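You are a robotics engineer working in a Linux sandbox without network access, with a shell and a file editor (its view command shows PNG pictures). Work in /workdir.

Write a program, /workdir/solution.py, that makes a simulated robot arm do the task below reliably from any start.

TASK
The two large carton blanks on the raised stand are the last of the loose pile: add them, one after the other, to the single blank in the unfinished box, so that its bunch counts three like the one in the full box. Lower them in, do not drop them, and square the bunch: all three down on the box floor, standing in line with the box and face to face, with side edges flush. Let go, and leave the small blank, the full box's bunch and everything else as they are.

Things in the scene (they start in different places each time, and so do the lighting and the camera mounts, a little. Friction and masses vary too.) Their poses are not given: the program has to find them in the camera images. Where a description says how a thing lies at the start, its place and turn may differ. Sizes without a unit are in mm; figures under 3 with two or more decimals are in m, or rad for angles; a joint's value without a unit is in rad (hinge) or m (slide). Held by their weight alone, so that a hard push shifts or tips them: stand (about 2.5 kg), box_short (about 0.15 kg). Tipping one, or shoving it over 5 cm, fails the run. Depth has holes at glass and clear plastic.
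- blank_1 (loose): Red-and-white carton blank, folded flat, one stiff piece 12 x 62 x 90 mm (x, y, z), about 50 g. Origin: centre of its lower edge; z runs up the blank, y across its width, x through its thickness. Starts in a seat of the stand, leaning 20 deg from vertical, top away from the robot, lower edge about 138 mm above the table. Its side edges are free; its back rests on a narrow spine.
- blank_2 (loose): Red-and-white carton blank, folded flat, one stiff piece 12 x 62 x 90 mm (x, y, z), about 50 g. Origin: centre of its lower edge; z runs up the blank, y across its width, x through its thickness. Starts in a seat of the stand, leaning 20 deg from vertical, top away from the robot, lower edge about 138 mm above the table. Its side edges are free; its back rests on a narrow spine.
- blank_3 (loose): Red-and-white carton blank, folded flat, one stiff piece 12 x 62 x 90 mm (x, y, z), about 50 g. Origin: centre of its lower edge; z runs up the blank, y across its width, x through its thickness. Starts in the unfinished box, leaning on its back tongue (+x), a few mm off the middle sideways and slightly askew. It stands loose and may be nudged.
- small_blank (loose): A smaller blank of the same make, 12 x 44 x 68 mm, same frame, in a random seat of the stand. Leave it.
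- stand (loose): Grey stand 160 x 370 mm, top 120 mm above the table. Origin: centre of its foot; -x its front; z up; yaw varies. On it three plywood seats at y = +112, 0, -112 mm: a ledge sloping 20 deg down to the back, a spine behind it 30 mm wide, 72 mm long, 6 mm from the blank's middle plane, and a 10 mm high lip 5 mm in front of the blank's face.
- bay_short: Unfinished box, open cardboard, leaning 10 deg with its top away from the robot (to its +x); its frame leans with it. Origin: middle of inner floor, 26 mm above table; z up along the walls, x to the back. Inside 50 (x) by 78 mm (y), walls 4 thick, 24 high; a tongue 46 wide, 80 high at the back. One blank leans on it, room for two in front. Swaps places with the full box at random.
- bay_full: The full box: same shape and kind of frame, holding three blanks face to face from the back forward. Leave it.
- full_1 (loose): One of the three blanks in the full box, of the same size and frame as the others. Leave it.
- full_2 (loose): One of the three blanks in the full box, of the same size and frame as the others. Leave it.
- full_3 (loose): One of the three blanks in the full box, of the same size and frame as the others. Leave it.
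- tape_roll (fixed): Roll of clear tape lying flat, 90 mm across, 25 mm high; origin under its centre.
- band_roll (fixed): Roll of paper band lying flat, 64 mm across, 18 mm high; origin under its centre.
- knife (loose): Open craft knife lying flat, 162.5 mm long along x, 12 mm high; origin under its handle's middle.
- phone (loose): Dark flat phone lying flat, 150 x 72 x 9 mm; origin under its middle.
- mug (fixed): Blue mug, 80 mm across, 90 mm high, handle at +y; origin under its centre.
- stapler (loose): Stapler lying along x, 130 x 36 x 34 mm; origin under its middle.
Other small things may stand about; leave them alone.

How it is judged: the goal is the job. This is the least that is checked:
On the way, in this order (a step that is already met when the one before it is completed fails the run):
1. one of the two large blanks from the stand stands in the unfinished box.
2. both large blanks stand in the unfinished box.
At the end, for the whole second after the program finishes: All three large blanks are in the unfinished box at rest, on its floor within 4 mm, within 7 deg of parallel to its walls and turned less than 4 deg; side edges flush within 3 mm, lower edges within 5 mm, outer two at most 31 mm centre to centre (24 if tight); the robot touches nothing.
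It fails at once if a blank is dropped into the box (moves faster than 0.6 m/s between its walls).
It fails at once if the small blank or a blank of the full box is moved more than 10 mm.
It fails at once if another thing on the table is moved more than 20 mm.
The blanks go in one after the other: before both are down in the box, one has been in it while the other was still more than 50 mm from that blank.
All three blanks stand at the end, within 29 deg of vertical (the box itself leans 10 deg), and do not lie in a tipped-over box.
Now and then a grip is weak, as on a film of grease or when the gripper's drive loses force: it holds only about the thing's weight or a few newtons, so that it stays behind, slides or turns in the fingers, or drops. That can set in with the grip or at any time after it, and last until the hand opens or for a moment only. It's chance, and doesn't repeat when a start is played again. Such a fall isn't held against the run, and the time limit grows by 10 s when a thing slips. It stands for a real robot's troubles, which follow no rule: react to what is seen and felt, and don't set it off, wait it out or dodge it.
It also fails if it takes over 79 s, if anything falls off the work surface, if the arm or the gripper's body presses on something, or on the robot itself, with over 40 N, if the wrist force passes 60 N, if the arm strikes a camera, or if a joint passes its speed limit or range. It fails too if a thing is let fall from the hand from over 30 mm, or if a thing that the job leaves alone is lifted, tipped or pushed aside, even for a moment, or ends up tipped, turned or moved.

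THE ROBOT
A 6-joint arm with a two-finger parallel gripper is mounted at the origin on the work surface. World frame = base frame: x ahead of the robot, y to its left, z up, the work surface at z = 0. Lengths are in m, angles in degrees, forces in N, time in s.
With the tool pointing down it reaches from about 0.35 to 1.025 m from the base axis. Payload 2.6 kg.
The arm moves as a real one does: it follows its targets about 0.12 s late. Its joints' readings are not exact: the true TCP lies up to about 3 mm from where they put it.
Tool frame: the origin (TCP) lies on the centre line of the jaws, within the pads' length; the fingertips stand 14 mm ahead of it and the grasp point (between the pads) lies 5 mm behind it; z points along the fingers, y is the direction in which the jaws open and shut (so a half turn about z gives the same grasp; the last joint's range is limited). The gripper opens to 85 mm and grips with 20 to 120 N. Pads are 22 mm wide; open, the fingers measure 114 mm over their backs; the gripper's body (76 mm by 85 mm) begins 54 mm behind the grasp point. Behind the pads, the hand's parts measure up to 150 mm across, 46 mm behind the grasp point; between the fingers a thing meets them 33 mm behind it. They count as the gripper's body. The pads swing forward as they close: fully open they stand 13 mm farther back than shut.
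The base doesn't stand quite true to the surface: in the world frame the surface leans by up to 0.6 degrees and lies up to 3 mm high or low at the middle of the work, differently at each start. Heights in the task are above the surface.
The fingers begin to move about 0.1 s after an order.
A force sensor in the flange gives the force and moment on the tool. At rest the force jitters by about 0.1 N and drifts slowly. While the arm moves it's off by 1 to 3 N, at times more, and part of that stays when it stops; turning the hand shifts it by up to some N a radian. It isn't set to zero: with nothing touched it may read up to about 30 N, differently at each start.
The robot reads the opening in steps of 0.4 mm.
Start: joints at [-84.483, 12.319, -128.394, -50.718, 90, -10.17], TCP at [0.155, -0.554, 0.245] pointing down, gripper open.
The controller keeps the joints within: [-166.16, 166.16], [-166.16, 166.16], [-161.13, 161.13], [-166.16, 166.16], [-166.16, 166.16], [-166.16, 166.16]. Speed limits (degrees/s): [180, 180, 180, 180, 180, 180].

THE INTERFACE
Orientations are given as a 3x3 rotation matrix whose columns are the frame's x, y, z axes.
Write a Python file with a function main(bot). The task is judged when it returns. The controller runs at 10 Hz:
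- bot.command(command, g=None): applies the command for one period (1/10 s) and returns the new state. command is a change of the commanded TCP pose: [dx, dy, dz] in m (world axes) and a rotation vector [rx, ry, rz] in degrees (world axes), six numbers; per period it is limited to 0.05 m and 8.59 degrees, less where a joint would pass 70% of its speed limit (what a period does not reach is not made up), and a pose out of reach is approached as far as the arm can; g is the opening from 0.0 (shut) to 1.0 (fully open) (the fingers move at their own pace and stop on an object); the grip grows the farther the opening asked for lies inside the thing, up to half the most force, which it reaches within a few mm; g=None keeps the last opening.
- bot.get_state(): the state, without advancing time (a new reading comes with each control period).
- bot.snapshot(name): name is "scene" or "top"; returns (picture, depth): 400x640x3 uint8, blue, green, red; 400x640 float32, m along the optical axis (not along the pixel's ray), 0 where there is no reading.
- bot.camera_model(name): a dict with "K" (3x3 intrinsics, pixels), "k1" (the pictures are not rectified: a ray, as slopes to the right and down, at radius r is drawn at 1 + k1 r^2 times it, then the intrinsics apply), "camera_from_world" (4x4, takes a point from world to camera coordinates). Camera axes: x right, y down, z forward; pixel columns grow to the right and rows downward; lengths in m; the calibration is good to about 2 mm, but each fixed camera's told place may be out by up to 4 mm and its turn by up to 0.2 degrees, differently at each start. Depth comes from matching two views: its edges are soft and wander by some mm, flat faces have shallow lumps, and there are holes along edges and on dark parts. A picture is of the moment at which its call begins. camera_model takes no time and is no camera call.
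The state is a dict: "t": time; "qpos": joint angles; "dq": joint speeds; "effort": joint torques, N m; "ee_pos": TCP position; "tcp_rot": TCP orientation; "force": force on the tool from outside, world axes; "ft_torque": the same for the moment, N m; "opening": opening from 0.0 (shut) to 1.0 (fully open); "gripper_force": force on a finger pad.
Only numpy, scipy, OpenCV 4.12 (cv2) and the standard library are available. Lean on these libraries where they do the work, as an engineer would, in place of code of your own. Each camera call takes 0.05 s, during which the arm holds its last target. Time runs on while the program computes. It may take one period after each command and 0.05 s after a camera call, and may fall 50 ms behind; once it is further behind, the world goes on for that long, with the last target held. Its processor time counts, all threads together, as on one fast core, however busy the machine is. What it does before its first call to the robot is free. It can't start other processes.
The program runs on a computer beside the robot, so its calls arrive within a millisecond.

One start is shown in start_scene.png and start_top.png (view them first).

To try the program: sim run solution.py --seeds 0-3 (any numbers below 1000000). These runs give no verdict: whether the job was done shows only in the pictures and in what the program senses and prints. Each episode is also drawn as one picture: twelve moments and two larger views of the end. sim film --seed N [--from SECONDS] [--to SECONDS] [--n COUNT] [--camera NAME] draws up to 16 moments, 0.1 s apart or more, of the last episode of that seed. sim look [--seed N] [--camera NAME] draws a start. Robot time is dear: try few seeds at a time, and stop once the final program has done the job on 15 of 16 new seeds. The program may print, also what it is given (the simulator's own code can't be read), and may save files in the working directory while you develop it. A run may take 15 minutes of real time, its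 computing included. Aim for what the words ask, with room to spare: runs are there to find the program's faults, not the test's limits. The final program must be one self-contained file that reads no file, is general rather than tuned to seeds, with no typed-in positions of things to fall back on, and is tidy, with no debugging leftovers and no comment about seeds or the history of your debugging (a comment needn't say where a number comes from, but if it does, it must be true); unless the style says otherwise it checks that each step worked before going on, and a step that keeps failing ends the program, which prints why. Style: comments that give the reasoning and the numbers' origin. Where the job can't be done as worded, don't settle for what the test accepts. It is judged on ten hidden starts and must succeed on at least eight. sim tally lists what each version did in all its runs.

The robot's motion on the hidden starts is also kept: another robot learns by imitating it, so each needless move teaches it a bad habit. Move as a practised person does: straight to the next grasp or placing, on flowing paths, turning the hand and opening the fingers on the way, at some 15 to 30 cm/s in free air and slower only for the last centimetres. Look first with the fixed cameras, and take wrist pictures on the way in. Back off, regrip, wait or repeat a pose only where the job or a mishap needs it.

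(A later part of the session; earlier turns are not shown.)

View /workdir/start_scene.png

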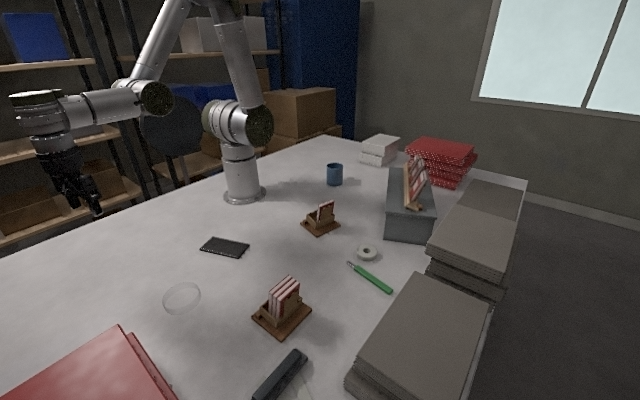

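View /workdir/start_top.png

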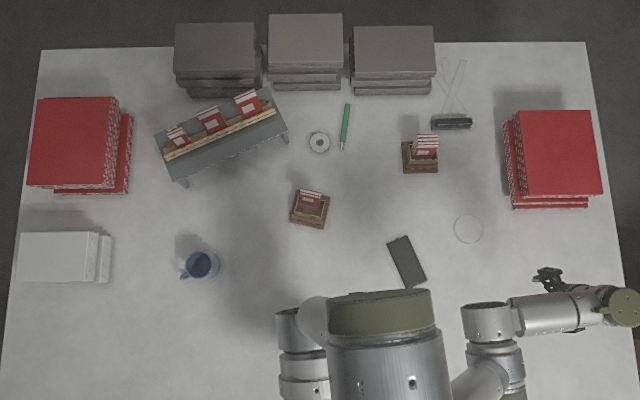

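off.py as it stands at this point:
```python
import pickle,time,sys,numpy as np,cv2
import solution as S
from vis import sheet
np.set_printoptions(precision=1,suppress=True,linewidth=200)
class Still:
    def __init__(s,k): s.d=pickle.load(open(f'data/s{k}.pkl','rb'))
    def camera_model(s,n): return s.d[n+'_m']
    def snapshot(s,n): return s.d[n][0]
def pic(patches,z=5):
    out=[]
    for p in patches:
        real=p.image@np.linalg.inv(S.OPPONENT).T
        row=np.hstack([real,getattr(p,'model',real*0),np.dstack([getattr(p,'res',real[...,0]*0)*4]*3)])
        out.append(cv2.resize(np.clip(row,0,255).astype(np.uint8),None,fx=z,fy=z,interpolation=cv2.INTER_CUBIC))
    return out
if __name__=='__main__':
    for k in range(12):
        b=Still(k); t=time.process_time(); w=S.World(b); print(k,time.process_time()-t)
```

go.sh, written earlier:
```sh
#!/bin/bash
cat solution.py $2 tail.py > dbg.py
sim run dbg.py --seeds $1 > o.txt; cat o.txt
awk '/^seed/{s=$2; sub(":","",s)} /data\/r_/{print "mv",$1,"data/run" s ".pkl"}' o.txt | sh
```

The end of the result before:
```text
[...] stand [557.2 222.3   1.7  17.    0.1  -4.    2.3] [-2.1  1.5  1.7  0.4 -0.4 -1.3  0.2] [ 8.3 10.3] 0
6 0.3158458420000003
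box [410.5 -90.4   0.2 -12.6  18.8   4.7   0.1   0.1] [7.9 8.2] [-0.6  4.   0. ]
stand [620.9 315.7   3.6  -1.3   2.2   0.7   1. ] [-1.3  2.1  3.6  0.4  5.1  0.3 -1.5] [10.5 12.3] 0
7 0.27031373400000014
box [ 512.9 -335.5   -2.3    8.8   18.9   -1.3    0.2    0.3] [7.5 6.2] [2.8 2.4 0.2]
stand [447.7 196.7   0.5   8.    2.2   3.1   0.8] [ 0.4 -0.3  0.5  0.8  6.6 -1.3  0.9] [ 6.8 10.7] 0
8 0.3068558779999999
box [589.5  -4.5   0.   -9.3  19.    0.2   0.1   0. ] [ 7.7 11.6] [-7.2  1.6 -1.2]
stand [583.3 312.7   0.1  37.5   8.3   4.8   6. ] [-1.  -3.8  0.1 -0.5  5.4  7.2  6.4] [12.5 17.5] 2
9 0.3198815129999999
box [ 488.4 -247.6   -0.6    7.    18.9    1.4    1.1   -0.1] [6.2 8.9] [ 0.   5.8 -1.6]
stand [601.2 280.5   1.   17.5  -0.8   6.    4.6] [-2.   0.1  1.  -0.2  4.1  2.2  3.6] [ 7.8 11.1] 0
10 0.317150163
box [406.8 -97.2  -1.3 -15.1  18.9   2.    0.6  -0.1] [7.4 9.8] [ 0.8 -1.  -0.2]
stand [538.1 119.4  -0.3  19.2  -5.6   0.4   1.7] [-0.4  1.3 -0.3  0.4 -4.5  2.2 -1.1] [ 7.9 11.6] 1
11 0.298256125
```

```bash
cd /workdir; time ./go.sh 0; ls pics
```

```text
seed 0: ran (25.67 s, 0.67 s of it while the program computed)
  peaks (forces smoothed over 0.04 s; joint_speed as a share of its limit): {'wrist_N': 8.96, 'joint_speed': 0.34}
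  printed:
    box [ 5.26e+02 -1.78e+01  4.70e+00 -1.65e+01  1.88e+01  5.70e+00  1.00e+00
     -1.00e-01] [7.9 8.3] [-6.4  0.6  2. ]
    stand [568.5 357.    6.2  40.3   8.6   8.7  -2.5] [-2.2 -4.   6.2 -0.6  3.2  4.5  7. ] [ 9.7 16. ] 2
    t 0.4167
    sight [-0.2  0.1  0.   0.1] [18.6  5.9  0.8 -0.3] [ 2.4  1.3 -1.4  0.1  3.3  0.4] [2.1 1.8 1.7 0.7 0.5 0.7] [7.7 9. ]
    2.2 [-0.2 -0.2 -0.2] [-0.2  0.2  2.2]
    1.4 [-0.7 -0.6  0. ] [-0.3  0.2  1.9]
    0.6 [-1.  -0.4  4.5] [-0.3  0.2  1.3]
    sight [ 0.2  0.   0.  -0. ] [18.7  5.3  0.4  0.6  7.5  6.5  0.1  0.6] [ 0.7  1.1 -0.7  0.2  1.6  0.4] [2.5 2.  1.9 0.8 1.  0.8] [8.1 9.5]
    2.2 [-0.2  0.5 -0.5] [-0.3  0.4  2.4]
    1.4 [-0.4  0.6 -0.2] [-0.2  0.4  2.2]
    0.6 [-1.6 -0.1  5.8] [-0.1  0.4  1.7]
    squeeze 61.471721311475406 18.783205971121788
    inspect [1.4 0.  0.  0.3] [18.7  6.8  0.2  0.7  7.2  6.8  0.1  0.3 -3.8  6.5  0.4 -0.4] [9.6 8.7]
    t 24.125
    data/r_1799213926750871011.pkl
seed 0 drawn, picture: /workdir/pics/film_13_0.png
1 run
all_scene.png
all_top.png
f.png
film_13_0.png
h.png
h_scene.png
h_top.png
look_2.png
z1.png
z2.png
z3.png

real	0m31.240s
user	0m0.031s
sys	0m0.025s
```

View /workdir/pics/film_13_0.png

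```bash
cd /workdir; cat > rep.py <<'E'
import pickle,sys,numpy as np,cv2
from off import *
class Replay:
    def __init__(s,k): s.log=pickle.load(open(f'data/run{k}.pkl','rb')); s.i={}
    def nxt(s,key):
        L=[e for e in s.log if e[0]==key[0] and (len(key)==1 or e[1]==key[1])]; i=s.i.get(key,0); s.i[key]=i+1; return L[min(i,len(L)-1)][-1]
    def camera_model(s,n): return s.nxt(('m',n))
    def snapshot(s,n): return s.nxt(('p',n))
    def get_state(s): return s.nxt(('s',))
    def command(s,c,g=None): return s.nxt(('c',))
if __name__=='__main__':
    r=Replay(sys.argv[1]); S.main(r)
    cv2.imwrite('pics/f.png',sheet([i for p in S.LOG[2:] for i in pic(p,4)],2))
E
cat > tr.py <<'E'
import pickle,sys,numpy as np
np.set_printoptions(precision=1,suppress=True,linewidth=200,floatmode='fixed',sign=' ')
log=pickle.load(open(f'data/run{sys.argv[1]}.pkl','rb')); a,b=float(sys.argv[2]),float(sys.argv[3])
p=None
for e in log:
    if e[0]=='s' and p is None: p=e[1]['ee_pos']*1e3; f0=e[1]['force']
    if e[0]=='c':
        p=p+e[1][:3]*1e3; s=e[3]
        if a<=s['t']<=b: print('%.2f'%s['t'],p,s['ee_pos']*1e3-p,'v%4.0f'%(np.linalg.norm(e[1][:3])*1e4),'w%3.0f'%(np.linalg.norm(e[1][3:])*10),s['force']-f0,'g',e[2] and round(e[2]*85),'%.1f %.1f'%(s['opening']*85,s['gripper_force']),s['qpos'].round() if len(sys.argv)>4 else '')
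E
python rep.py 0 >/dev/null; python tr.py 0 0 14.5 q
```

View /workdir/pics/f.png

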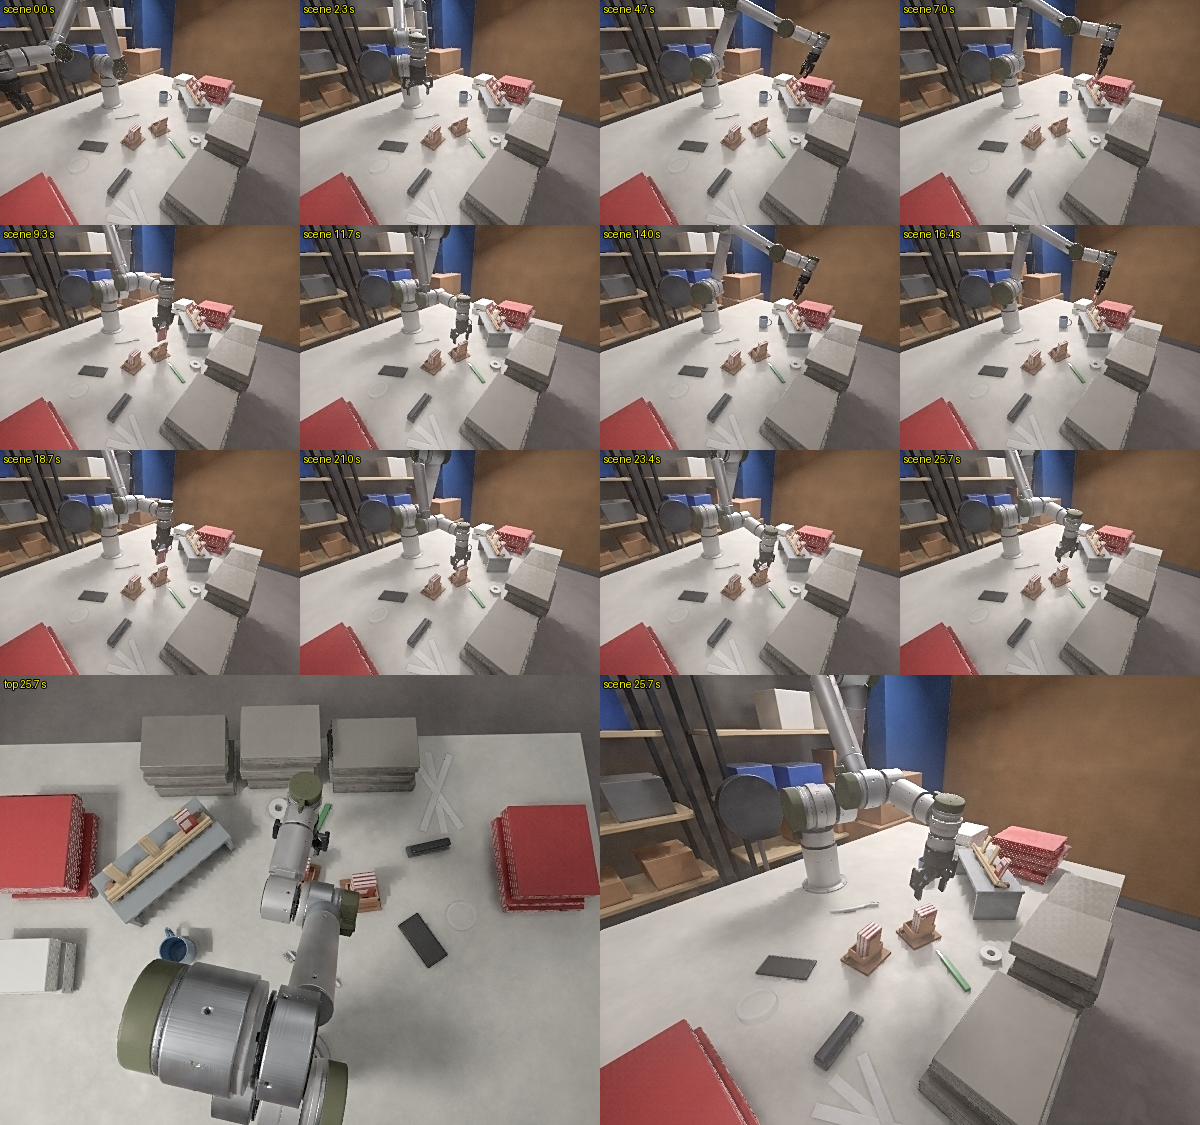

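```text
0.52 [ 157.6 -549.4  244.5] [-2.2 -3.1 -0.2] v  38 w  4 [ 0.4 -0.2 -0.5] g 85 84.9 0.0 [ -84.0   12.0 -128.0  -50.0   90.0  -10.0]
0.62 [ 162.9 -541.7  245.3] [ -6.0 -10.6   1.6] v  94 w 10 [-0.6 -1.0  0.1] g 85 84.9 0.0 [ -84.0   12.0 -128.0  -50.0   90.0  -10.0]
0.72 [ 172.3 -528.2  246.6] [ -9.9 -16.6   1.2] v 165 w 17 [-1.1 -0.9 -0.5] g 85 84.9 0.0 [ -84.0   11.0 -129.0  -50.0   90.0  -10.0]
0.82 [ 185.4 -509.3  248.3] [-13.7 -21.6   0.2] v 231 w 24 [-2.0 -0.5  0.2] g 85 84.9 0.0 [ -82.0   10.0 -131.0  -50.0   89.0  -11.0]
0.92 [ 200.4 -487.6  250.4] [-15.4 -25.6   0.8] v 265 w 28 [-0.9 -0.7 -1.0] g 85 84.9 0.0 [ -81.0    8.0 -132.0  -50.0   89.0  -11.0]
1.02 [ 215.5 -465.8  252.5] [-15.4 -26.0   1.0] v 265 w 28 [-0.1  0.3 -0.4] g 85 84.9 0.0 [ -78.0    6.0 -134.0  -50.0   89.0  -12.0]
1.12 [ 230.6 -444.1  254.5] [-15.2 -26.0   1.3] v 265 w 28 [-1.9  0.9 -0.2] g 85 84.9 0.0 [ -76.0    4.0 -135.0  -49.0   88.0  -12.0]
1.22 [ 245.6 -422.3  256.6] [-15.1 -25.9   1.4] v 265 w 28 [-0.4  0.6 -1.0] g 85 84.9 0.0 [ -73.0    3.0 -137.0  -48.0   88.0  -12.0]
1.32 [ 260.7 -400.5  258.7] [-15.0 -25.9   1.5] v 265 w 28 [-2.9  0.4 -0.9] g 85 84.9 0.0 [ -71.0    1.0 -138.0  -47.0   87.0  -12.0]
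1.42 [ 275.6 -378.7  260.7] [-14.9 -25.9   1.7] v 265 w 28 [-2.6  0.3 -1.0] g 85 84.9 0.0 [ -68.0   -1.0 -139.0  -46.0   87.0  -12.0]
1.52 [ 290.3 -356.7  262.7] [-14.7 -26.0   1.8] v 265 w 28 [-2.1  1.0 -0.1] g 85 84.9 0.0 [ -65.0   -2.0 -139.0  -45.0   86.0  -12.0]
1.62 [ 304.8 -334.6  264.6] [-14.4 -26.0   1.9] v 265 w 28 [-2.8  0.6  0.7] g 85 84.9 0.0 [ -62.0   -4.0 -140.0  -44.0   86.0  -12.0]
1.72 [ 319.1 -312.3  266.4] [-14.2 -26.1   2.0] v 265 w 28 [-2.2  1.3 -0.3] g 85 84.9 0.0 [ -59.0   -5.0 -140.0  -42.0   86.0  -12.0]
1.82 [ 333.2 -289.9  268.3] [-14.0 -26.1   2.1] v 265 w 28 [-3.3  0.2 -0.7] g 85 84.9 0.0 [ -55.0   -6.0 -140.0  -41.0   85.0  -11.0]
1.92 [ 347.1 -267.4  270.0] [-13.9 -26.1   2.0] v 265 w 28 [-2.4 -0.4  0.9] g 85 84.9 0.0 [ -52.0   -7.0 -140.0  -39.0   85.0  -10.0]
2.02 [ 360.7 -244.8  271.7] [-14.9 -24.7   0.1] v 265 w 28 [-3.7 -0.4  0.5] g 85 84.9 0.0 [ -49.0   -8.0 -140.0  -38.0   85.0  -10.0]
2.12 [ 374.1 -222.0  273.3] [-15.7 -23.9  -1.2] v 265 w 29 [-4.9 -0.7  0.7] g 85 84.9 0.0 [ -45.0   -8.0 -140.0  -37.0   85.0   -9.0]
2.22 [ 387.2 -199.1  274.9] [-15.3 -24.3  -0.8] v 265 w 29 [-5.4 -1.5  0.3] g 85 84.9 0.0 [ -42.0   -9.0 -140.0  -35.0   84.0   -8.0]
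2.32 [ 400.0 -176.0  276.4] [-15.2 -24.6  -0.8] v 265 w 29 [-4.9  0.2  1.3] g 85 84.9 0.0 [ -38.0   -9.0 -139.0  -34.0   84.0   -7.0]
2.42 [ 412.6 -152.8  277.8] [-15.1 -24.8   0.4] v 264 w 29 [-4.4 -0.7  0.1] g 85 84.9 0.0 [ -34.0   -9.0 -138.0  -32.0   84.0   -7.0]
2.52 [ 424.8 -129.4  279.2] [-14.4 -25.3   2.5] v 264 w 29 [-5.4 -1.3  0.6] g 85 84.9 0.0 [ -31.0   -9.0 -137.0  -31.0   84.0   -6.0]
2.62 [ 436.7 -105.8  280.4] [-14.3 -25.5   2.6] v 264 w 29 [-5.3 -1.2  0.2] g 85 84.9 0.0 [ -27.0   -8.0 -136.0  -30.0   84.0   -5.0]
2.72 [448.3 -82.1 281.6] [-14.1 -25.8   2.7] v 264 w 29 [-5.2  0.1 -0.7] g 85 84.9 0.0 [ -24.0   -7.0 -135.0  -29.0   84.0   -5.0]
2.82 [459.5 -58.2 282.7] [-13.9 -26.2   2.9] v 264 w 29 [-5.3 -1.4  0.7] g 85 84.9 0.0 [ -21.0   -6.0 -133.0  -28.0   84.0   -4.0]
2.92 [470.4 -34.2 283.7] [-13.6 -26.7   3.0] v 264 w 29 [-4.9 -1.6  0.2] g 85 84.9 0.0 [ -17.0   -5.0 -132.0  -27.0   84.0   -4.0]
3.02 [480.8  -9.9 284.5] [-13.3 -27.3   3.1] v 264 w 29 [-6.5 -4.0  1.7] g 85 84.9 0.0 [ -14.0   -4.0 -130.0  -25.0   84.0   -3.0]
3.12 [ 490.7   14.5  285.3] [-13.0 -28.0   3.3] v 264 w 30 [-5.7 -2.5  0.2] g 85 84.9 0.0 [ -11.0   -3.0 -128.0  -24.0   84.0   -3.0]
3.22 [ 500.2   39.1  286.0] [-12.5 -28.5   3.4] v 264 w 30 [-6.6 -3.7  1.6] g 85 84.9 0.0 [  -8.0   -1.0 -126.0  -23.0   84.0   -3.0]
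3.32 [ 509.2   63.8  286.5] [-12.0 -28.8   3.5] v 264 w 30 [-5.8 -4.4  0.9] g 85 84.9 0.0 [  -5.0    0.0 -124.0  -22.0   84.0   -3.0]
3.42 [ 517.7   88.8  286.9] [-11.4 -29.1   3.6] v 263 w 30 [-7.5 -3.7  1.4] g 85 84.9 0.0 [  -2.0    2.0 -122.0  -21.0   84.0   -3.0]
3.52 [ 525.6  113.9  287.2] [-10.8 -29.4   3.7] v 263 w 30 [-6.3 -3.1  0.2] g 85 84.9 0.0 [   0.0    3.0 -120.0  -20.0   85.0   -3.0]
3.62 [ 532.9  139.2  287.3] [-10.1 -29.7   3.8] v 263 w 30 [-7.2 -4.3 -0.0] g 85 84.9 0.0 [   3.0    5.0 -118.0  -19.0   85.0   -3.0]
3.72 [ 539.7  164.6  287.3] [ -9.5 -29.9   3.9] v 263 w 30 [-7.3 -4.5  0.7] g 85 84.9 0.0 [   6.0    7.0 -115.0  -18.0   85.0   -4.0]
3.82 [ 546.4  190.1  287.3] [ -9.4 -30.0   3.9] v 263 w 30 [-5.5 -4.5  1.2] g 85 84.9 0.0 [   8.0    9.0 -113.0  -17.0   85.0   -4.0]
3.92 [ 553.2  215.6  287.3] [ -9.3 -30.1   3.8] v 263 w 30 [-6.8 -4.4  0.2] g 85 84.9 0.0 [  11.0   11.0 -110.0  -16.0   85.0   -5.0]
4.02 [ 560.0  241.0  287.3] [ -9.3 -30.1   3.7] v 263 w 30 [-7.7 -3.8  1.8] g 85 84.9 0.0 [  13.0   13.0 -108.0  -14.0   85.0   -6.0]
4.12 [ 566.7  266.5  287.3] [ -9.3 -30.2   3.6] v 263 w 30 [-6.4 -6.4  1.4] g 85 84.9 0.0 [  15.0   15.0 -105.0  -13.0   85.0   -6.0]
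4.22 [ 573.5  291.9  287.3] [ -9.3 -30.2   3.5] v 263 w 30 [-6.6 -6.7  2.3] g 85 84.9 0.0 [  17.0   17.0 -102.0  -11.0   85.0   -7.0]
4.32 [ 580.2  317.4  287.3] [ -9.2 -30.3   3.3] v 263 w 30 [-7.2 -5.7  1.5] g 85 84.9 0.0 [ 19.0  19.0 -98.0 -10.0  85.0  -8.0]
4.42 [ 587.0  342.8  287.3] [ -9.2 -30.3   3.1] v 263 w 30 [-7.9 -5.7  1.8] g 85 84.9 0.0 [ 21.0  21.0 -95.0  -8.0  85.0  -9.0]
4.52 [ 592.5  365.3  285.4] [ -8.0 -27.6   4.8] v 233 w 27 [-6.7 -6.1  1.2] g 85 84.9 0.0 [ 23.0  23.0 -91.0  -7.0  85.0 -10.0]
4.62 [ 595.2  380.6  279.2] [ -4.9 -20.0   9.0] v 167 w 20 [-6.6 -6.3  2.2] g 85 84.9 0.0 [ 24.0  26.0 -88.0  -6.0  85.0 -12.0]
4.72 [ 594.9  387.1  269.5] [ -1.7 -10.3  12.8] v 117 w 10 [-6.3 -6.0  2.8] g 85 84.9 0.0 [ 26.0  27.0 -86.0  -5.0  85.0 -13.0]
4.82 [ 591.7  386.1  256.0] [-0.0 -2.3 15.2] v 140 w  3 [-7.7 -7.1  0.5] g 85 84.9 0.0 [ 26.0  29.0 -86.0  -5.0  85.0 -13.0]
4.92 [ 587.8  382.9  242.0] [  4.6   2.0  18.8] v 149 w  0 [-5.7 -6.7  3.0] g 85 84.9 0.0 [ 26.0  29.0 -87.0  -7.0  85.0 -13.0]
5.02 [ 584.1  379.9  228.9] [  3.8   3.0  17.6] v 139 w  0 [-6.6 -7.4  1.5] g 85 84.9 0.0 [ 26.0  29.0 -89.0  -9.0  85.0 -13.0]
5.12 [ 581.5  377.8  219.3] [  1.9   2.7  13.7] v 101 w  0 [-7.5 -7.3  1.2] g 85 84.9 0.0 [ 26.0  30.0 -91.0 -11.0  85.0 -14.0]
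5.22 [ 579.0  375.8  210.6] [  1.2   3.4  12.4] v  93 w  0 [-6.3 -7.6  2.2] g 85 84.9 0.0 [ 26.0  30.0 -92.0 -13.0  85.0 -14.0]
5.32 [ 578.1  375.0  207.4] [-0.1  2.2  7.0] v  35 w  0 [-6.7 -7.1  0.5] g 85 84.9 0.0 [ 26.0  30.0 -93.0 -14.0  85.0 -14.0]
5.42 [ 578.1  375.0  207.4] [-1.1  0.2  1.7] v   0 w  0 [-7.2 -7.2  0.8] g None 84.9 0.0 [ 26.0  31.0 -94.0 -15.0  85.0 -14.0]
5.52 [ 578.1  375.0  207.4] [-0.1 -0.2  1.8] v   0 w  0 [-7.0 -7.6  2.1] g 54 84.9 0.0 [ 26.0  31.0 -94.0 -15.0  85.0 -14.0]
5.62 [ 578.1  375.0  207.4] [ 0.3 -0.5  1.9] v   0 w  0 [-7.2 -6.9  2.0] g 54 72.8 0.0 [ 26.0  31.0 -94.0 -15.0  85.0 -14.0]
5.72 [ 578.1  375.0  207.4] [ 0.8 -0.5  2.5] v   0 w  0 [-7.3 -7.6  1.6] g 54 60.8 64.9 [ 26.0  31.0 -94.0 -15.0  85.0 -14.0]
5.82 [ 578.1  375.0  207.4] [ 0.7 -0.6  2.2] v   0 w  0 [-8.4 -7.4  1.3] g 54 60.8 65.0 [ 26.0  31.0 -94.0 -15.0  85.0 -14.0]
5.92 [ 578.1  375.0  207.4] [ 0.8 -0.7  2.2] v   0 w  0 [-5.9 -6.2  6.0] g 54 60.8 65.5 [ 26.0  31.0 -94.0 -15.0  85.0 -14.0]
6.02 [ 578.1  375.0  207.4] [ 0.8 -0.7  2.2] v   0 w  0 [-6.5 -6.1  6.2] g 54 60.8 65.5 [ 26.0  31.0 -94.0 -15.0  86.0 -14.0]
6.12 [ 579.0  375.8  210.5] [-0.1 -1.4 -1.0] v  34 w  0 [-7.0 -6.6  7.2] g None 60.8 65.4 [ 26.0  31.0 -94.0 -15.0  85.0 -14.0]
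6.22 [ 581.7  377.9  220.0] [ -2.9  -3.7 -10.5] v 101 w  0 [-5.4 -6.7  3.6] g None 60.8 65.3 [ 26.0  31.0 -94.0 -15.0  85.0 -14.0]
6.32 [ 585.4  381.0  234.4] [ -6.6  -6.8 -22.0] v 152 w  1 [-7.9 -7.6 -0.2] g None 60.8 65.0 [ 26.0  31.0 -93.0 -14.0  85.0 -14.0]
6.42 [ 588.3  383.3  254.1] [ -3.9  -6.5 -27.0] v 200 w 13 [-7.5 -6.4 -0.1] g None 60.8 65.0 [ 26.0  30.0 -91.0 -12.0  86.0 -14.0]
6.52 [ 588.5  382.6  278.6] [ -0.2  -2.4 -29.7] v 245 w 31 [-6.0 -6.9  0.2] g None 60.8 64.9 [ 26.0  29.0 -90.0 -11.0  86.0 -14.0]
6.62 [ 587.7  375.9  298.3] [  1.3   6.2 -22.2] v 208 w 29 [-7.0 -5.1  1.8] g None 60.8 64.9 [ 26.0  26.0 -91.0 -12.0  86.0 -14.0]
6.72 [ 586.3  363.7  311.2] [  2.4  13.0 -12.7] v 179 w 26 [-6.6 -7.0  2.4] g None 60.8 64.9 [ 25.0  23.0 -93.0 -14.0  87.0 -14.0]
6.82 [ 584.2  344.8  318.6] [ 2.5 20.0 -6.5] v 204 w 29 [-6.7 -6.3  0.7] g None 60.8 64.9 [ 24.0  21.0 -95.0 -16.0  88.0 -14.0]
6.92 [ 581.4  320.0  320.0] [  3.3  26.5   0.3] v 250 w 35 [-8.2 -5.6  1.8] g None 60.8 64.9 [ 23.0  19.0 -98.0 -17.0  88.0 -12.0]
7.02 [ 578.5  294.8  320.0] [  3.6  27.9   2.9] v 253 w 35 [-7.3 -6.2  1.0] g None 60.8 64.9 [  21.0   17.0 -101.0  -19.0   88.0  -11.0]
7.12 [ 575.6  269.6  320.0] [  3.6  27.8   2.9] v 253 w 35 [-7.4 -4.9  0.9] g None 60.8 64.9 [  19.0   15.0 -103.0  -20.0   88.0  -10.0]
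7.22 [ 572.7  244.4  320.0] [  3.7  27.7   3.1] v 253 w 35 [-7.5 -4.6  0.1] g None 60.8 64.9 [  17.0   13.0 -106.0  -21.0   88.0   -8.0]
7.32 [ 569.9  219.3  320.0] [  3.8  27.6   3.3] v 253 w 35 [-6.7 -4.5  0.4] g None 60.8 64.9 [  14.0   11.0 -108.0  -22.0   89.0   -7.0]
7.42 [ 567.0  194.1  320.0] [  3.9  27.6   3.5] v 253 w 35 [-8.2 -4.4  0.4] g None 60.8 64.9 [  12.0   10.0 -110.0  -23.0   89.0   -6.0]
7.52 [ 564.1  168.9  320.0] [  3.9  27.5   3.7] v 253 w 35 [-6.8 -4.3 -0.0] g None 60.8 64.9 [  10.0    8.0 -112.0  -24.0   89.0   -5.0]
7.62 [ 561.3  143.7  320.0] [  4.0  27.5   3.9] v 253 w 35 [-6.8 -3.8 -0.5] g None 60.8 64.9 [   7.0    7.0 -114.0  -25.0   89.0   -4.0]
7.72 [ 558.4  118.5  320.0] [  4.0  27.5   4.0] v 253 w 35 [-6.8 -3.0 -0.3] g None 60.8 64.9 [   5.0    6.0 -116.0  -26.0   89.0   -3.0]
7.82 [ 555.5   93.3  320.0] [  4.1  27.5   4.1] v 253 w 35 [-6.4 -2.6 -0.3] g None 60.8 64.9 [   2.0    4.0 -118.0  -27.0   89.0   -2.0]
7.92 [ 552.6   68.1  320.0] [  4.1  27.4   4.3] v 253 w 35 [-6.9 -0.9  0.7] g None 60.8 64.9 [  -0.0    3.0 -119.0  -28.0   89.0   -1.0]
8.02 [ 549.8   43.1  317.9] [  4.3  27.3   6.5] v 253 w 35 [-6.6 -3.2 -0.1] g None 60.8 64.9 [  -3.0    2.0 -120.0  -29.0   90.0   -0.0]
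8.12 [ 547.1   19.0  310.0] [  4.7  26.3  12.7] v 254 w 34 [-6.9 -2.2  1.0] g None 60.8 64.9 [  -6.0    2.0 -122.0  -30.0   90.0    1.0]
8.22 [544.8  -0.3 295.7] [  4.5  21.7  20.6] v 242 w 27 [-6.3 -1.9 -0.1] g None 60.8 64.9 [  -8.0    2.0 -123.0  -32.0   90.0    1.0]
8.32 [543.3 -13.9 275.2] [  4.8  15.5  31.7] v 246 w 19 [-5.8 -2.7  2.0] g None 60.8 64.8 [ -11.0    2.0 -125.0  -35.0   90.0    2.0]
8.42 [542.4 -21.6 249.2] [  4.3   8.6  37.9] v 271 w 11 [-6.6 -2.9  0.9] g None 60.8 64.9 [ -12.0    4.0 -127.0  -39.0   90.0    2.0]
8.52 [542.2 -23.8 225.8] [  3.6   2.2  36.1] v 236 w  3 [-6.6 -2.3 -0.3] g None 60.8 64.9 [ -13.0    7.0 -130.0  -44.0   90.0    3.0]
8.62 [542.2 -23.9 208.9] [ 2.7 -0.8 28.3] v 169 w  0 [-5.5 -3.3 -1.5] g None 60.8 64.9 [ -13.0   10.0 -131.0  -49.0   90.0    3.0]
8.72 [542.2 -23.9 198.8] [ 2.5 -1.3 20.0] v 101 w  0 [-5.1 -1.9 -0.3] g None 60.8 64.9 [ -14.0   12.0 -132.0  -52.0   90.0    3.0]
8.82 [542.2 -23.9 195.4] [ 2.5 -1.3 12.1] v  34 w  0 [-5.7 -0.9 -1.7] g None 60.8 64.9 [ -14.0   14.0 -133.0  -55.0   90.0    3.0]
8.92 [542.2 -23.9 195.4] [ 2.6 -1.3  7.1] v   0 w  0 [-5.5 -1.6  0.0] g None 60.8 64.9 [ -14.0   15.0 -133.0  -56.0   90.0    3.0]
9.02 [542.2 -23.9 195.4] [ 1.9 -0.9  4.9] v   0 w  0 [-5.8 -1.7 -0.1] g None 60.8 64.9 [ -14.0   15.0 -133.0  -56.0   90.0    3.0]
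9.29 [542.2 -23.9 195.4] [ 0.6 -1.2  2.2] v   0 w  0 [-5.1 -1.6 -0.0] g None 60.8 64.9 [ -14.0   15.0 -134.0  -56.0   90.0    3.0]
9.39 [541.6 -23.4 192.1] [ 1.3 -1.6  5.1] v  34 w  2 [-5.6 -1.3  0.4] g None 60.8 64.9 [ -14.0   15.0 -134.0  -56.0   90.0    3.0]
9.49 [539.9 -22.1 182.0] [ 3.0 -2.9 12.4] v 103 w  5 [-5.5 -1.6  0.8] g None 60.8 64.9 [ -14.0   16.0 -134.0  -58.0   90.0    3.0]
9.59 [537.5 -20.2 167.6] [ 4.1 -4.5 17.7] v 147 w  8 [-4.5 -1.9  1.0] g None 60.8 64.9 [ -14.0   17.0 -135.0  -61.0   90.0    3.0]
9.69 [535.1 -18.4 153.2] [ 4.1 -5.3 18.1] v 147 w  8 [-4.9 -1.8 -0.3] g None 60.8 64.9 [ -14.0   20.0 -137.0  -65.0   90.0    3.0]
9.79 [533.1 -16.9 140.1] [ 3.3 -4.7 16.2] v 134 w  5 [-6.0 -0.9 -0.4] g None 60.8 64.9 [ -13.0   22.0 -138.0  -70.0   90.0    3.0]
9.89 [531.5 -15.9 129.0] [ 2.5 -4.1 13.5] v 112 w  2 [-6.6 -1.7 -0.5] g None 60.8 64.9 [ -13.0   25.0 -139.0  -74.0   90.0    4.0]
9.99 [530.4 -15.2 119.5] [ 2.0 -3.7 11.6] v  97 w  0 [-6.3 -0.6 -1.1] g None 60.8 64.9 [ -13.0   27.0 -140.0  -77.0   90.0    4.0]
10.09 [530.2 -14.8 112.1] [ 1.3 -3.6  9.3] v  74 w  0 [-5.2 -1.2 -0.2] g None 60.8 64.9 [ -13.0   29.0 -140.0  -79.0   90.0    4.0]
10.19 [530.5 -14.4 106.6] [ 0.7 -3.5  7.1] v  54 w  0 [-5.6 -1.0 -0.3] g None 60.8 64.9 [ -13.0   31.0 -140.0  -81.0   90.0    4.0]
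10.29 [530.8 -14.1 101.7] [ 0.4 -3.0  6.5] v  50 w  0 [-5.4 -1.7 -0.3] g None 60.8 64.9 [ -13.0   32.0 -140.0  -82.0   90.0    4.0]
10.39 [531.0 -14.0  98.5] [ 0.3 -2.3  4.9] v  32 w  0 [-5.4 -1.0 -1.2] g None 60.8 64.9 [ -13.0   33.0 -140.0  -83.0   90.0    4.0]
10.49 [531.0 -14.0  98.5] [ 0.1 -1.5  1.4] v   0 w  0 [-5.4 -1.6 -1.0] g None 60.8 64.9 [ -13.0   33.0 -140.0  -83.0   90.0    4.0]
10.59 [531.0 -14.0  98.5] [ 0.3 -1.2  1.1] v   0 w  0 [-5.2 -1.3 -0.1] g None 60.8 64.9 [ -13.0   34.0 -140.0  -83.0   90.0    4.0]
10.69 [530.9 -13.9  97.7] [ 0.6 -1.1  2.1] v   8 w  0 [-5.4 -1.5 -0.3] g None 60.8 64.9 [ -13.0   34.0 -140.0  -84.0   90.0    4.0]
10.79 [530.7 -13.9  96.9] [ 0.7 -1.0  2.6] v   8 w  0 [-5.9 -1.9 -0.0] g None 60.8 64.9 [ -13.0   34.0 -140.0  -84.0   90.0    4.0]
10.89 [530.6 -13.8  96.1] [ 0.9 -1.1  2.8] v   8 w  0 [-6.2 -1.7  4.4] g None 60.8 65.2 [ -13.0   34.0 -140.0  -84.0   90.0    4.0]
10.99 [530.6 -13.8  96.1] [ 1.3 -1.2  2.6] v   0 w  0 [-6.6 -1.2  7.7] g 78 60.8 65.9 [ -13.0   34.0 -140.0  -84.0   90.0    4.0]
11.09 [530.6 -13.8  96.1] [ 0.0 -1.0  1.0] v   0 w  0 [-5.9 -1.6 -0.2] g 78 73.2 0.0 [ -13.0   34.0 -140.0  -84.0   90.0    4.0]
11.19 [530.6 -13.8  96.1] [ 0.0 -0.9  1.1] v   0 w  0 [-6.0 -1.4 -0.4] g 78 77.8 0.0 [ -13.0   34.0 -140.0  -84.0   90.0    4.0]
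11.29 [530.6 -13.8  96.1] [ 0.1 -1.1  1.2] v   0 w  0 [-6.0 -1.7 -0.2] g 78 78.2 0.0 [ -13.0   34.0 -140.0  -84.0   90.0    4.0]
11.39 [530.6 -13.8  96.1] [ 0.0 -1.1  1.1] v   0 w  0 [-6.0 -1.7 -0.2] g 78 78.2 0.0 [ -13.0   34.0 -140.0  -84.0   90.0    4.0]
11.49 [530.6 -13.8  99.5] [ 0.0 -1.0 -2.3] v  34 w  0 [-6.0 -1.4 -0.5] g 85 78.2 0.0 [ -13.0   34.0 -140.0  -84.0   90.0    4.0]
11.59 [530.6 -13.8 109.6] [ -1.4  -0.9 -12.0] v 101 w  0 [-5.8 -1.3 -1.2] g 85 84.9 0.0 [ -13.0   34.0 -140.0  -83.0   90.0    4.0]
11.69 [530.7 -13.9 126.5] [ -1.8  -0.7 -19.4] v 168 w  0 [-5.2 -2.3  0.2] g 85 84.9 0.0 [ -13.0   32.0 -140.0  -81.0   90.0    4.0]
11.79 [530.8 -13.9 147.6] [ -3.3  -0.3 -25.3] v 211 w  0 [-5.4 -1.6 -0.8] g 85 84.9 0.0 [ -13.0   29.0 -140.0  -78.0   90.0    4.0]
11.89 [530.8 -13.9 174.0] [ -4.6  -0.0 -32.0] v 265 w  0 [-5.0 -2.4 -1.8] g 85 84.9 0.0 [ -13.0   24.0 -140.0  -74.0   90.0    4.0]
11.99 [530.8 -13.9 201.5] [ -4.1  -0.1 -33.8] v 275 w  0 [-5.2 -1.2 -0.5] g 85 84.9 0.0 [ -13.0   20.0 -139.0  -68.0   90.0    4.0]
12.09 [530.8 -13.7 229.0] [ -3.6  -0.4 -33.7] v 275 w  0 [-4.7 -1.4 -0.6] g 85 84.9 0.0 [ -13.0   15.0 -138.0  -62.0   90.0    4.0]
12.19 [530.8  -9.0 255.7] [ -3.5  -4.6 -32.9] v 271 w  6 [-5.4 -2.9  0.0] g 85 84.9 0.0 [ -13.0   10.0 -136.0  -56.0   90.0    4.0]
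12.29 [ 530.7    1.7  275.9] [ -3.1 -11.0 -26.6] v 229 w 13 [-5.6 -2.1  0.1] g 85 84.9 0.0 [ -12.0    6.0 -135.0  -50.0   90.0    4.0]
12.39 [ 530.6   18.1  289.5] [ -2.7 -17.5 -18.7] v 212 w 20 [-6.4 -2.1 -0.2] g 85 84.9 0.0 [ -11.0    4.0 -133.0  -45.0   90.0    4.0]
12.49 [ 530.5   41.2  297.0] [ -2.8 -25.0 -11.8] v 243 w 28 [-6.5 -1.8  0.7] g 85 84.9 0.0 [  -9.0    2.0 -131.0  -41.0   89.0    4.0]
12.59 [ 530.3   67.0  298.0] [ -2.8 -28.9  -4.7] v 258 w 31 [-6.7 -2.0  0.8] g 85 84.9 0.0 [  -7.0    1.0 -129.0  -38.0   89.0    4.0]
12.69 [ 530.2   92.8  297.4] [ -3.4 -29.8  -1.3] v 258 w 31 [-6.8 -3.0 -0.7] g 85 84.9 0.0 [  -4.0    1.0 -128.0  -36.0   89.0    4.0]
12.79 [ 530.1  118.6  296.8] [ -2.9 -29.7   1.8] v 258 w 31 [-6.9 -2.2  0.5] g 85 84.9 0.0 [  -1.0    2.0 -126.0  -34.0   89.0    4.0]
12.89 [ 529.9  144.4  296.1] [ -3.5 -29.9   1.2] v 258 w 31 [-7.0 -3.5 -0.1] g 85 84.9 0.0 [   2.0    3.0 -125.0  -32.0   89.0    4.0]
12.99 [ 529.8  170.2  295.5] [ -3.4 -30.2   1.2] v 258 w 31 [-6.8 -4.3  0.5] g 85 84.9 0.0 [   5.0    4.0 -123.0  -31.0   88.0    4.0]
13.09 [ 529.6  196.0  294.9] [ -3.4 -30.3   1.1] v 258 w 31 [-6.4 -3.3 -0.0] g 85 84.9 0.0 [   8.0    5.0 -121.0  -29.0   88.0    4.0]
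13.19 [ 529.5  221.8  294.3] [ -3.4 -30.5   1.0] v 258 w 31 [-6.6 -3.5  1.0] g 85 84.9 0.0 [  10.0    6.0 -119.0  -27.0   88.0    4.0]
13.29 [ 529.3  247.6  293.6] [ -3.3 -30.7   0.9] v 258 w 31 [-6.6 -4.1 -0.1] g 85 84.9 0.0 [  13.0    8.0 -117.0  -25.0   88.0    3.0]
13.39 [ 529.2  273.5  293.0] [ -3.3 -30.9   0.8] v 258 w 31 [-6.4 -4.7  0.9] g 85 84.9 0.0 [  15.0    9.0 -115.0  -23.0   88.0    3.0]
13.49 [ 529.0  299.3  292.4] [ -3.2 -31.1   0.7] v 258 w 31 [-8.1 -4.3  0.6] g 85 84.9 0.0 [  18.0   11.0 -112.0  -21.0   88.0    2.0]
13.59 [ 528.9  325.1  291.7] [ -3.1 -31.3   0.5] v 258 w 31 [-6.8 -5.0  0.2] g 85 84.9 0.0 [  20.0   13.0 -109.0  -19.0   88.0    2.0]
13.69 [ 528.7  350.9  291.1] [ -3.0 -31.6   0.4] v 258 w 31 [-6.7 -4.6  1.2] g 85 84.9 0.0 [  22.0   14.0 -106.0  -17.0   88.0    1.0]
13.79 [ 528.6  376.7  290.5] [ -2.8 -31.8   0.2] v 258 w 31 [-8.0 -7.1  2.1] g 85 84.9 0.0 [  25.0   16.0 -103.0  -15.0   88.0    0.0]
13.89 [ 528.4  402.5  289.9] [ -2.6 -32.1  -0.0] v 258 w 31 [-7.3 -6.4  0.9] g 85 84.9 0.0 [  27.0   19.0 -100.0  -13.0   88.0   -1.0]
13.99 [ 528.3  428.3  289.2] [ -2.4 -32.3  -0.2] v 258 w 31 [-8.0 -6.1  3.0] g 85 84.9 0.0 [ 29.0  21.0 -96.0 -10.0  88.0  -2.0]
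14.09 [ 527.5  451.2  286.5] [ -1.6 -29.7   1.6] v 231 w 28 [-8.0 -5.9  2.7] g 85 84.9 0.0 [ 31.0  23.0 -92.0  -8.0  88.0  -3.0]
14.19 [ 525.7  466.3  279.6] [ -0.1 -21.8   5.7] v 167 w 20 [-6.7 -5.7  2.1] g 85 84.9 0.0 [ 32.0  25.0 -89.0  -6.0  88.0  -4.0]
14.29 [ 522.8  472.5  269.4] [  0.9 -11.8   9.2] v 122 w 10 [-6.4 -5.1  2.5] g 85 84.9 0.0 [ 34.0  27.0 -87.0  -5.0  88.0  -5.0]
14.39 [ 519.0  471.3  255.8] [ 1.2 -3.8 12.6] v 142 w  2 [-7.6 -7.4  1.1] g 85 84.9 0.0 [ 34.0  28.0 -87.0  -5.0  88.0  -5.0]
14.49 [ 515.2  468.1  242.0] [  4.6   1.0  16.9] v 147 w  0 [-6.4 -6.4  3.0] g 85 84.9 0.0 [ 34.0  29.0 -88.0  -7.0  88.0  -6.0]
```

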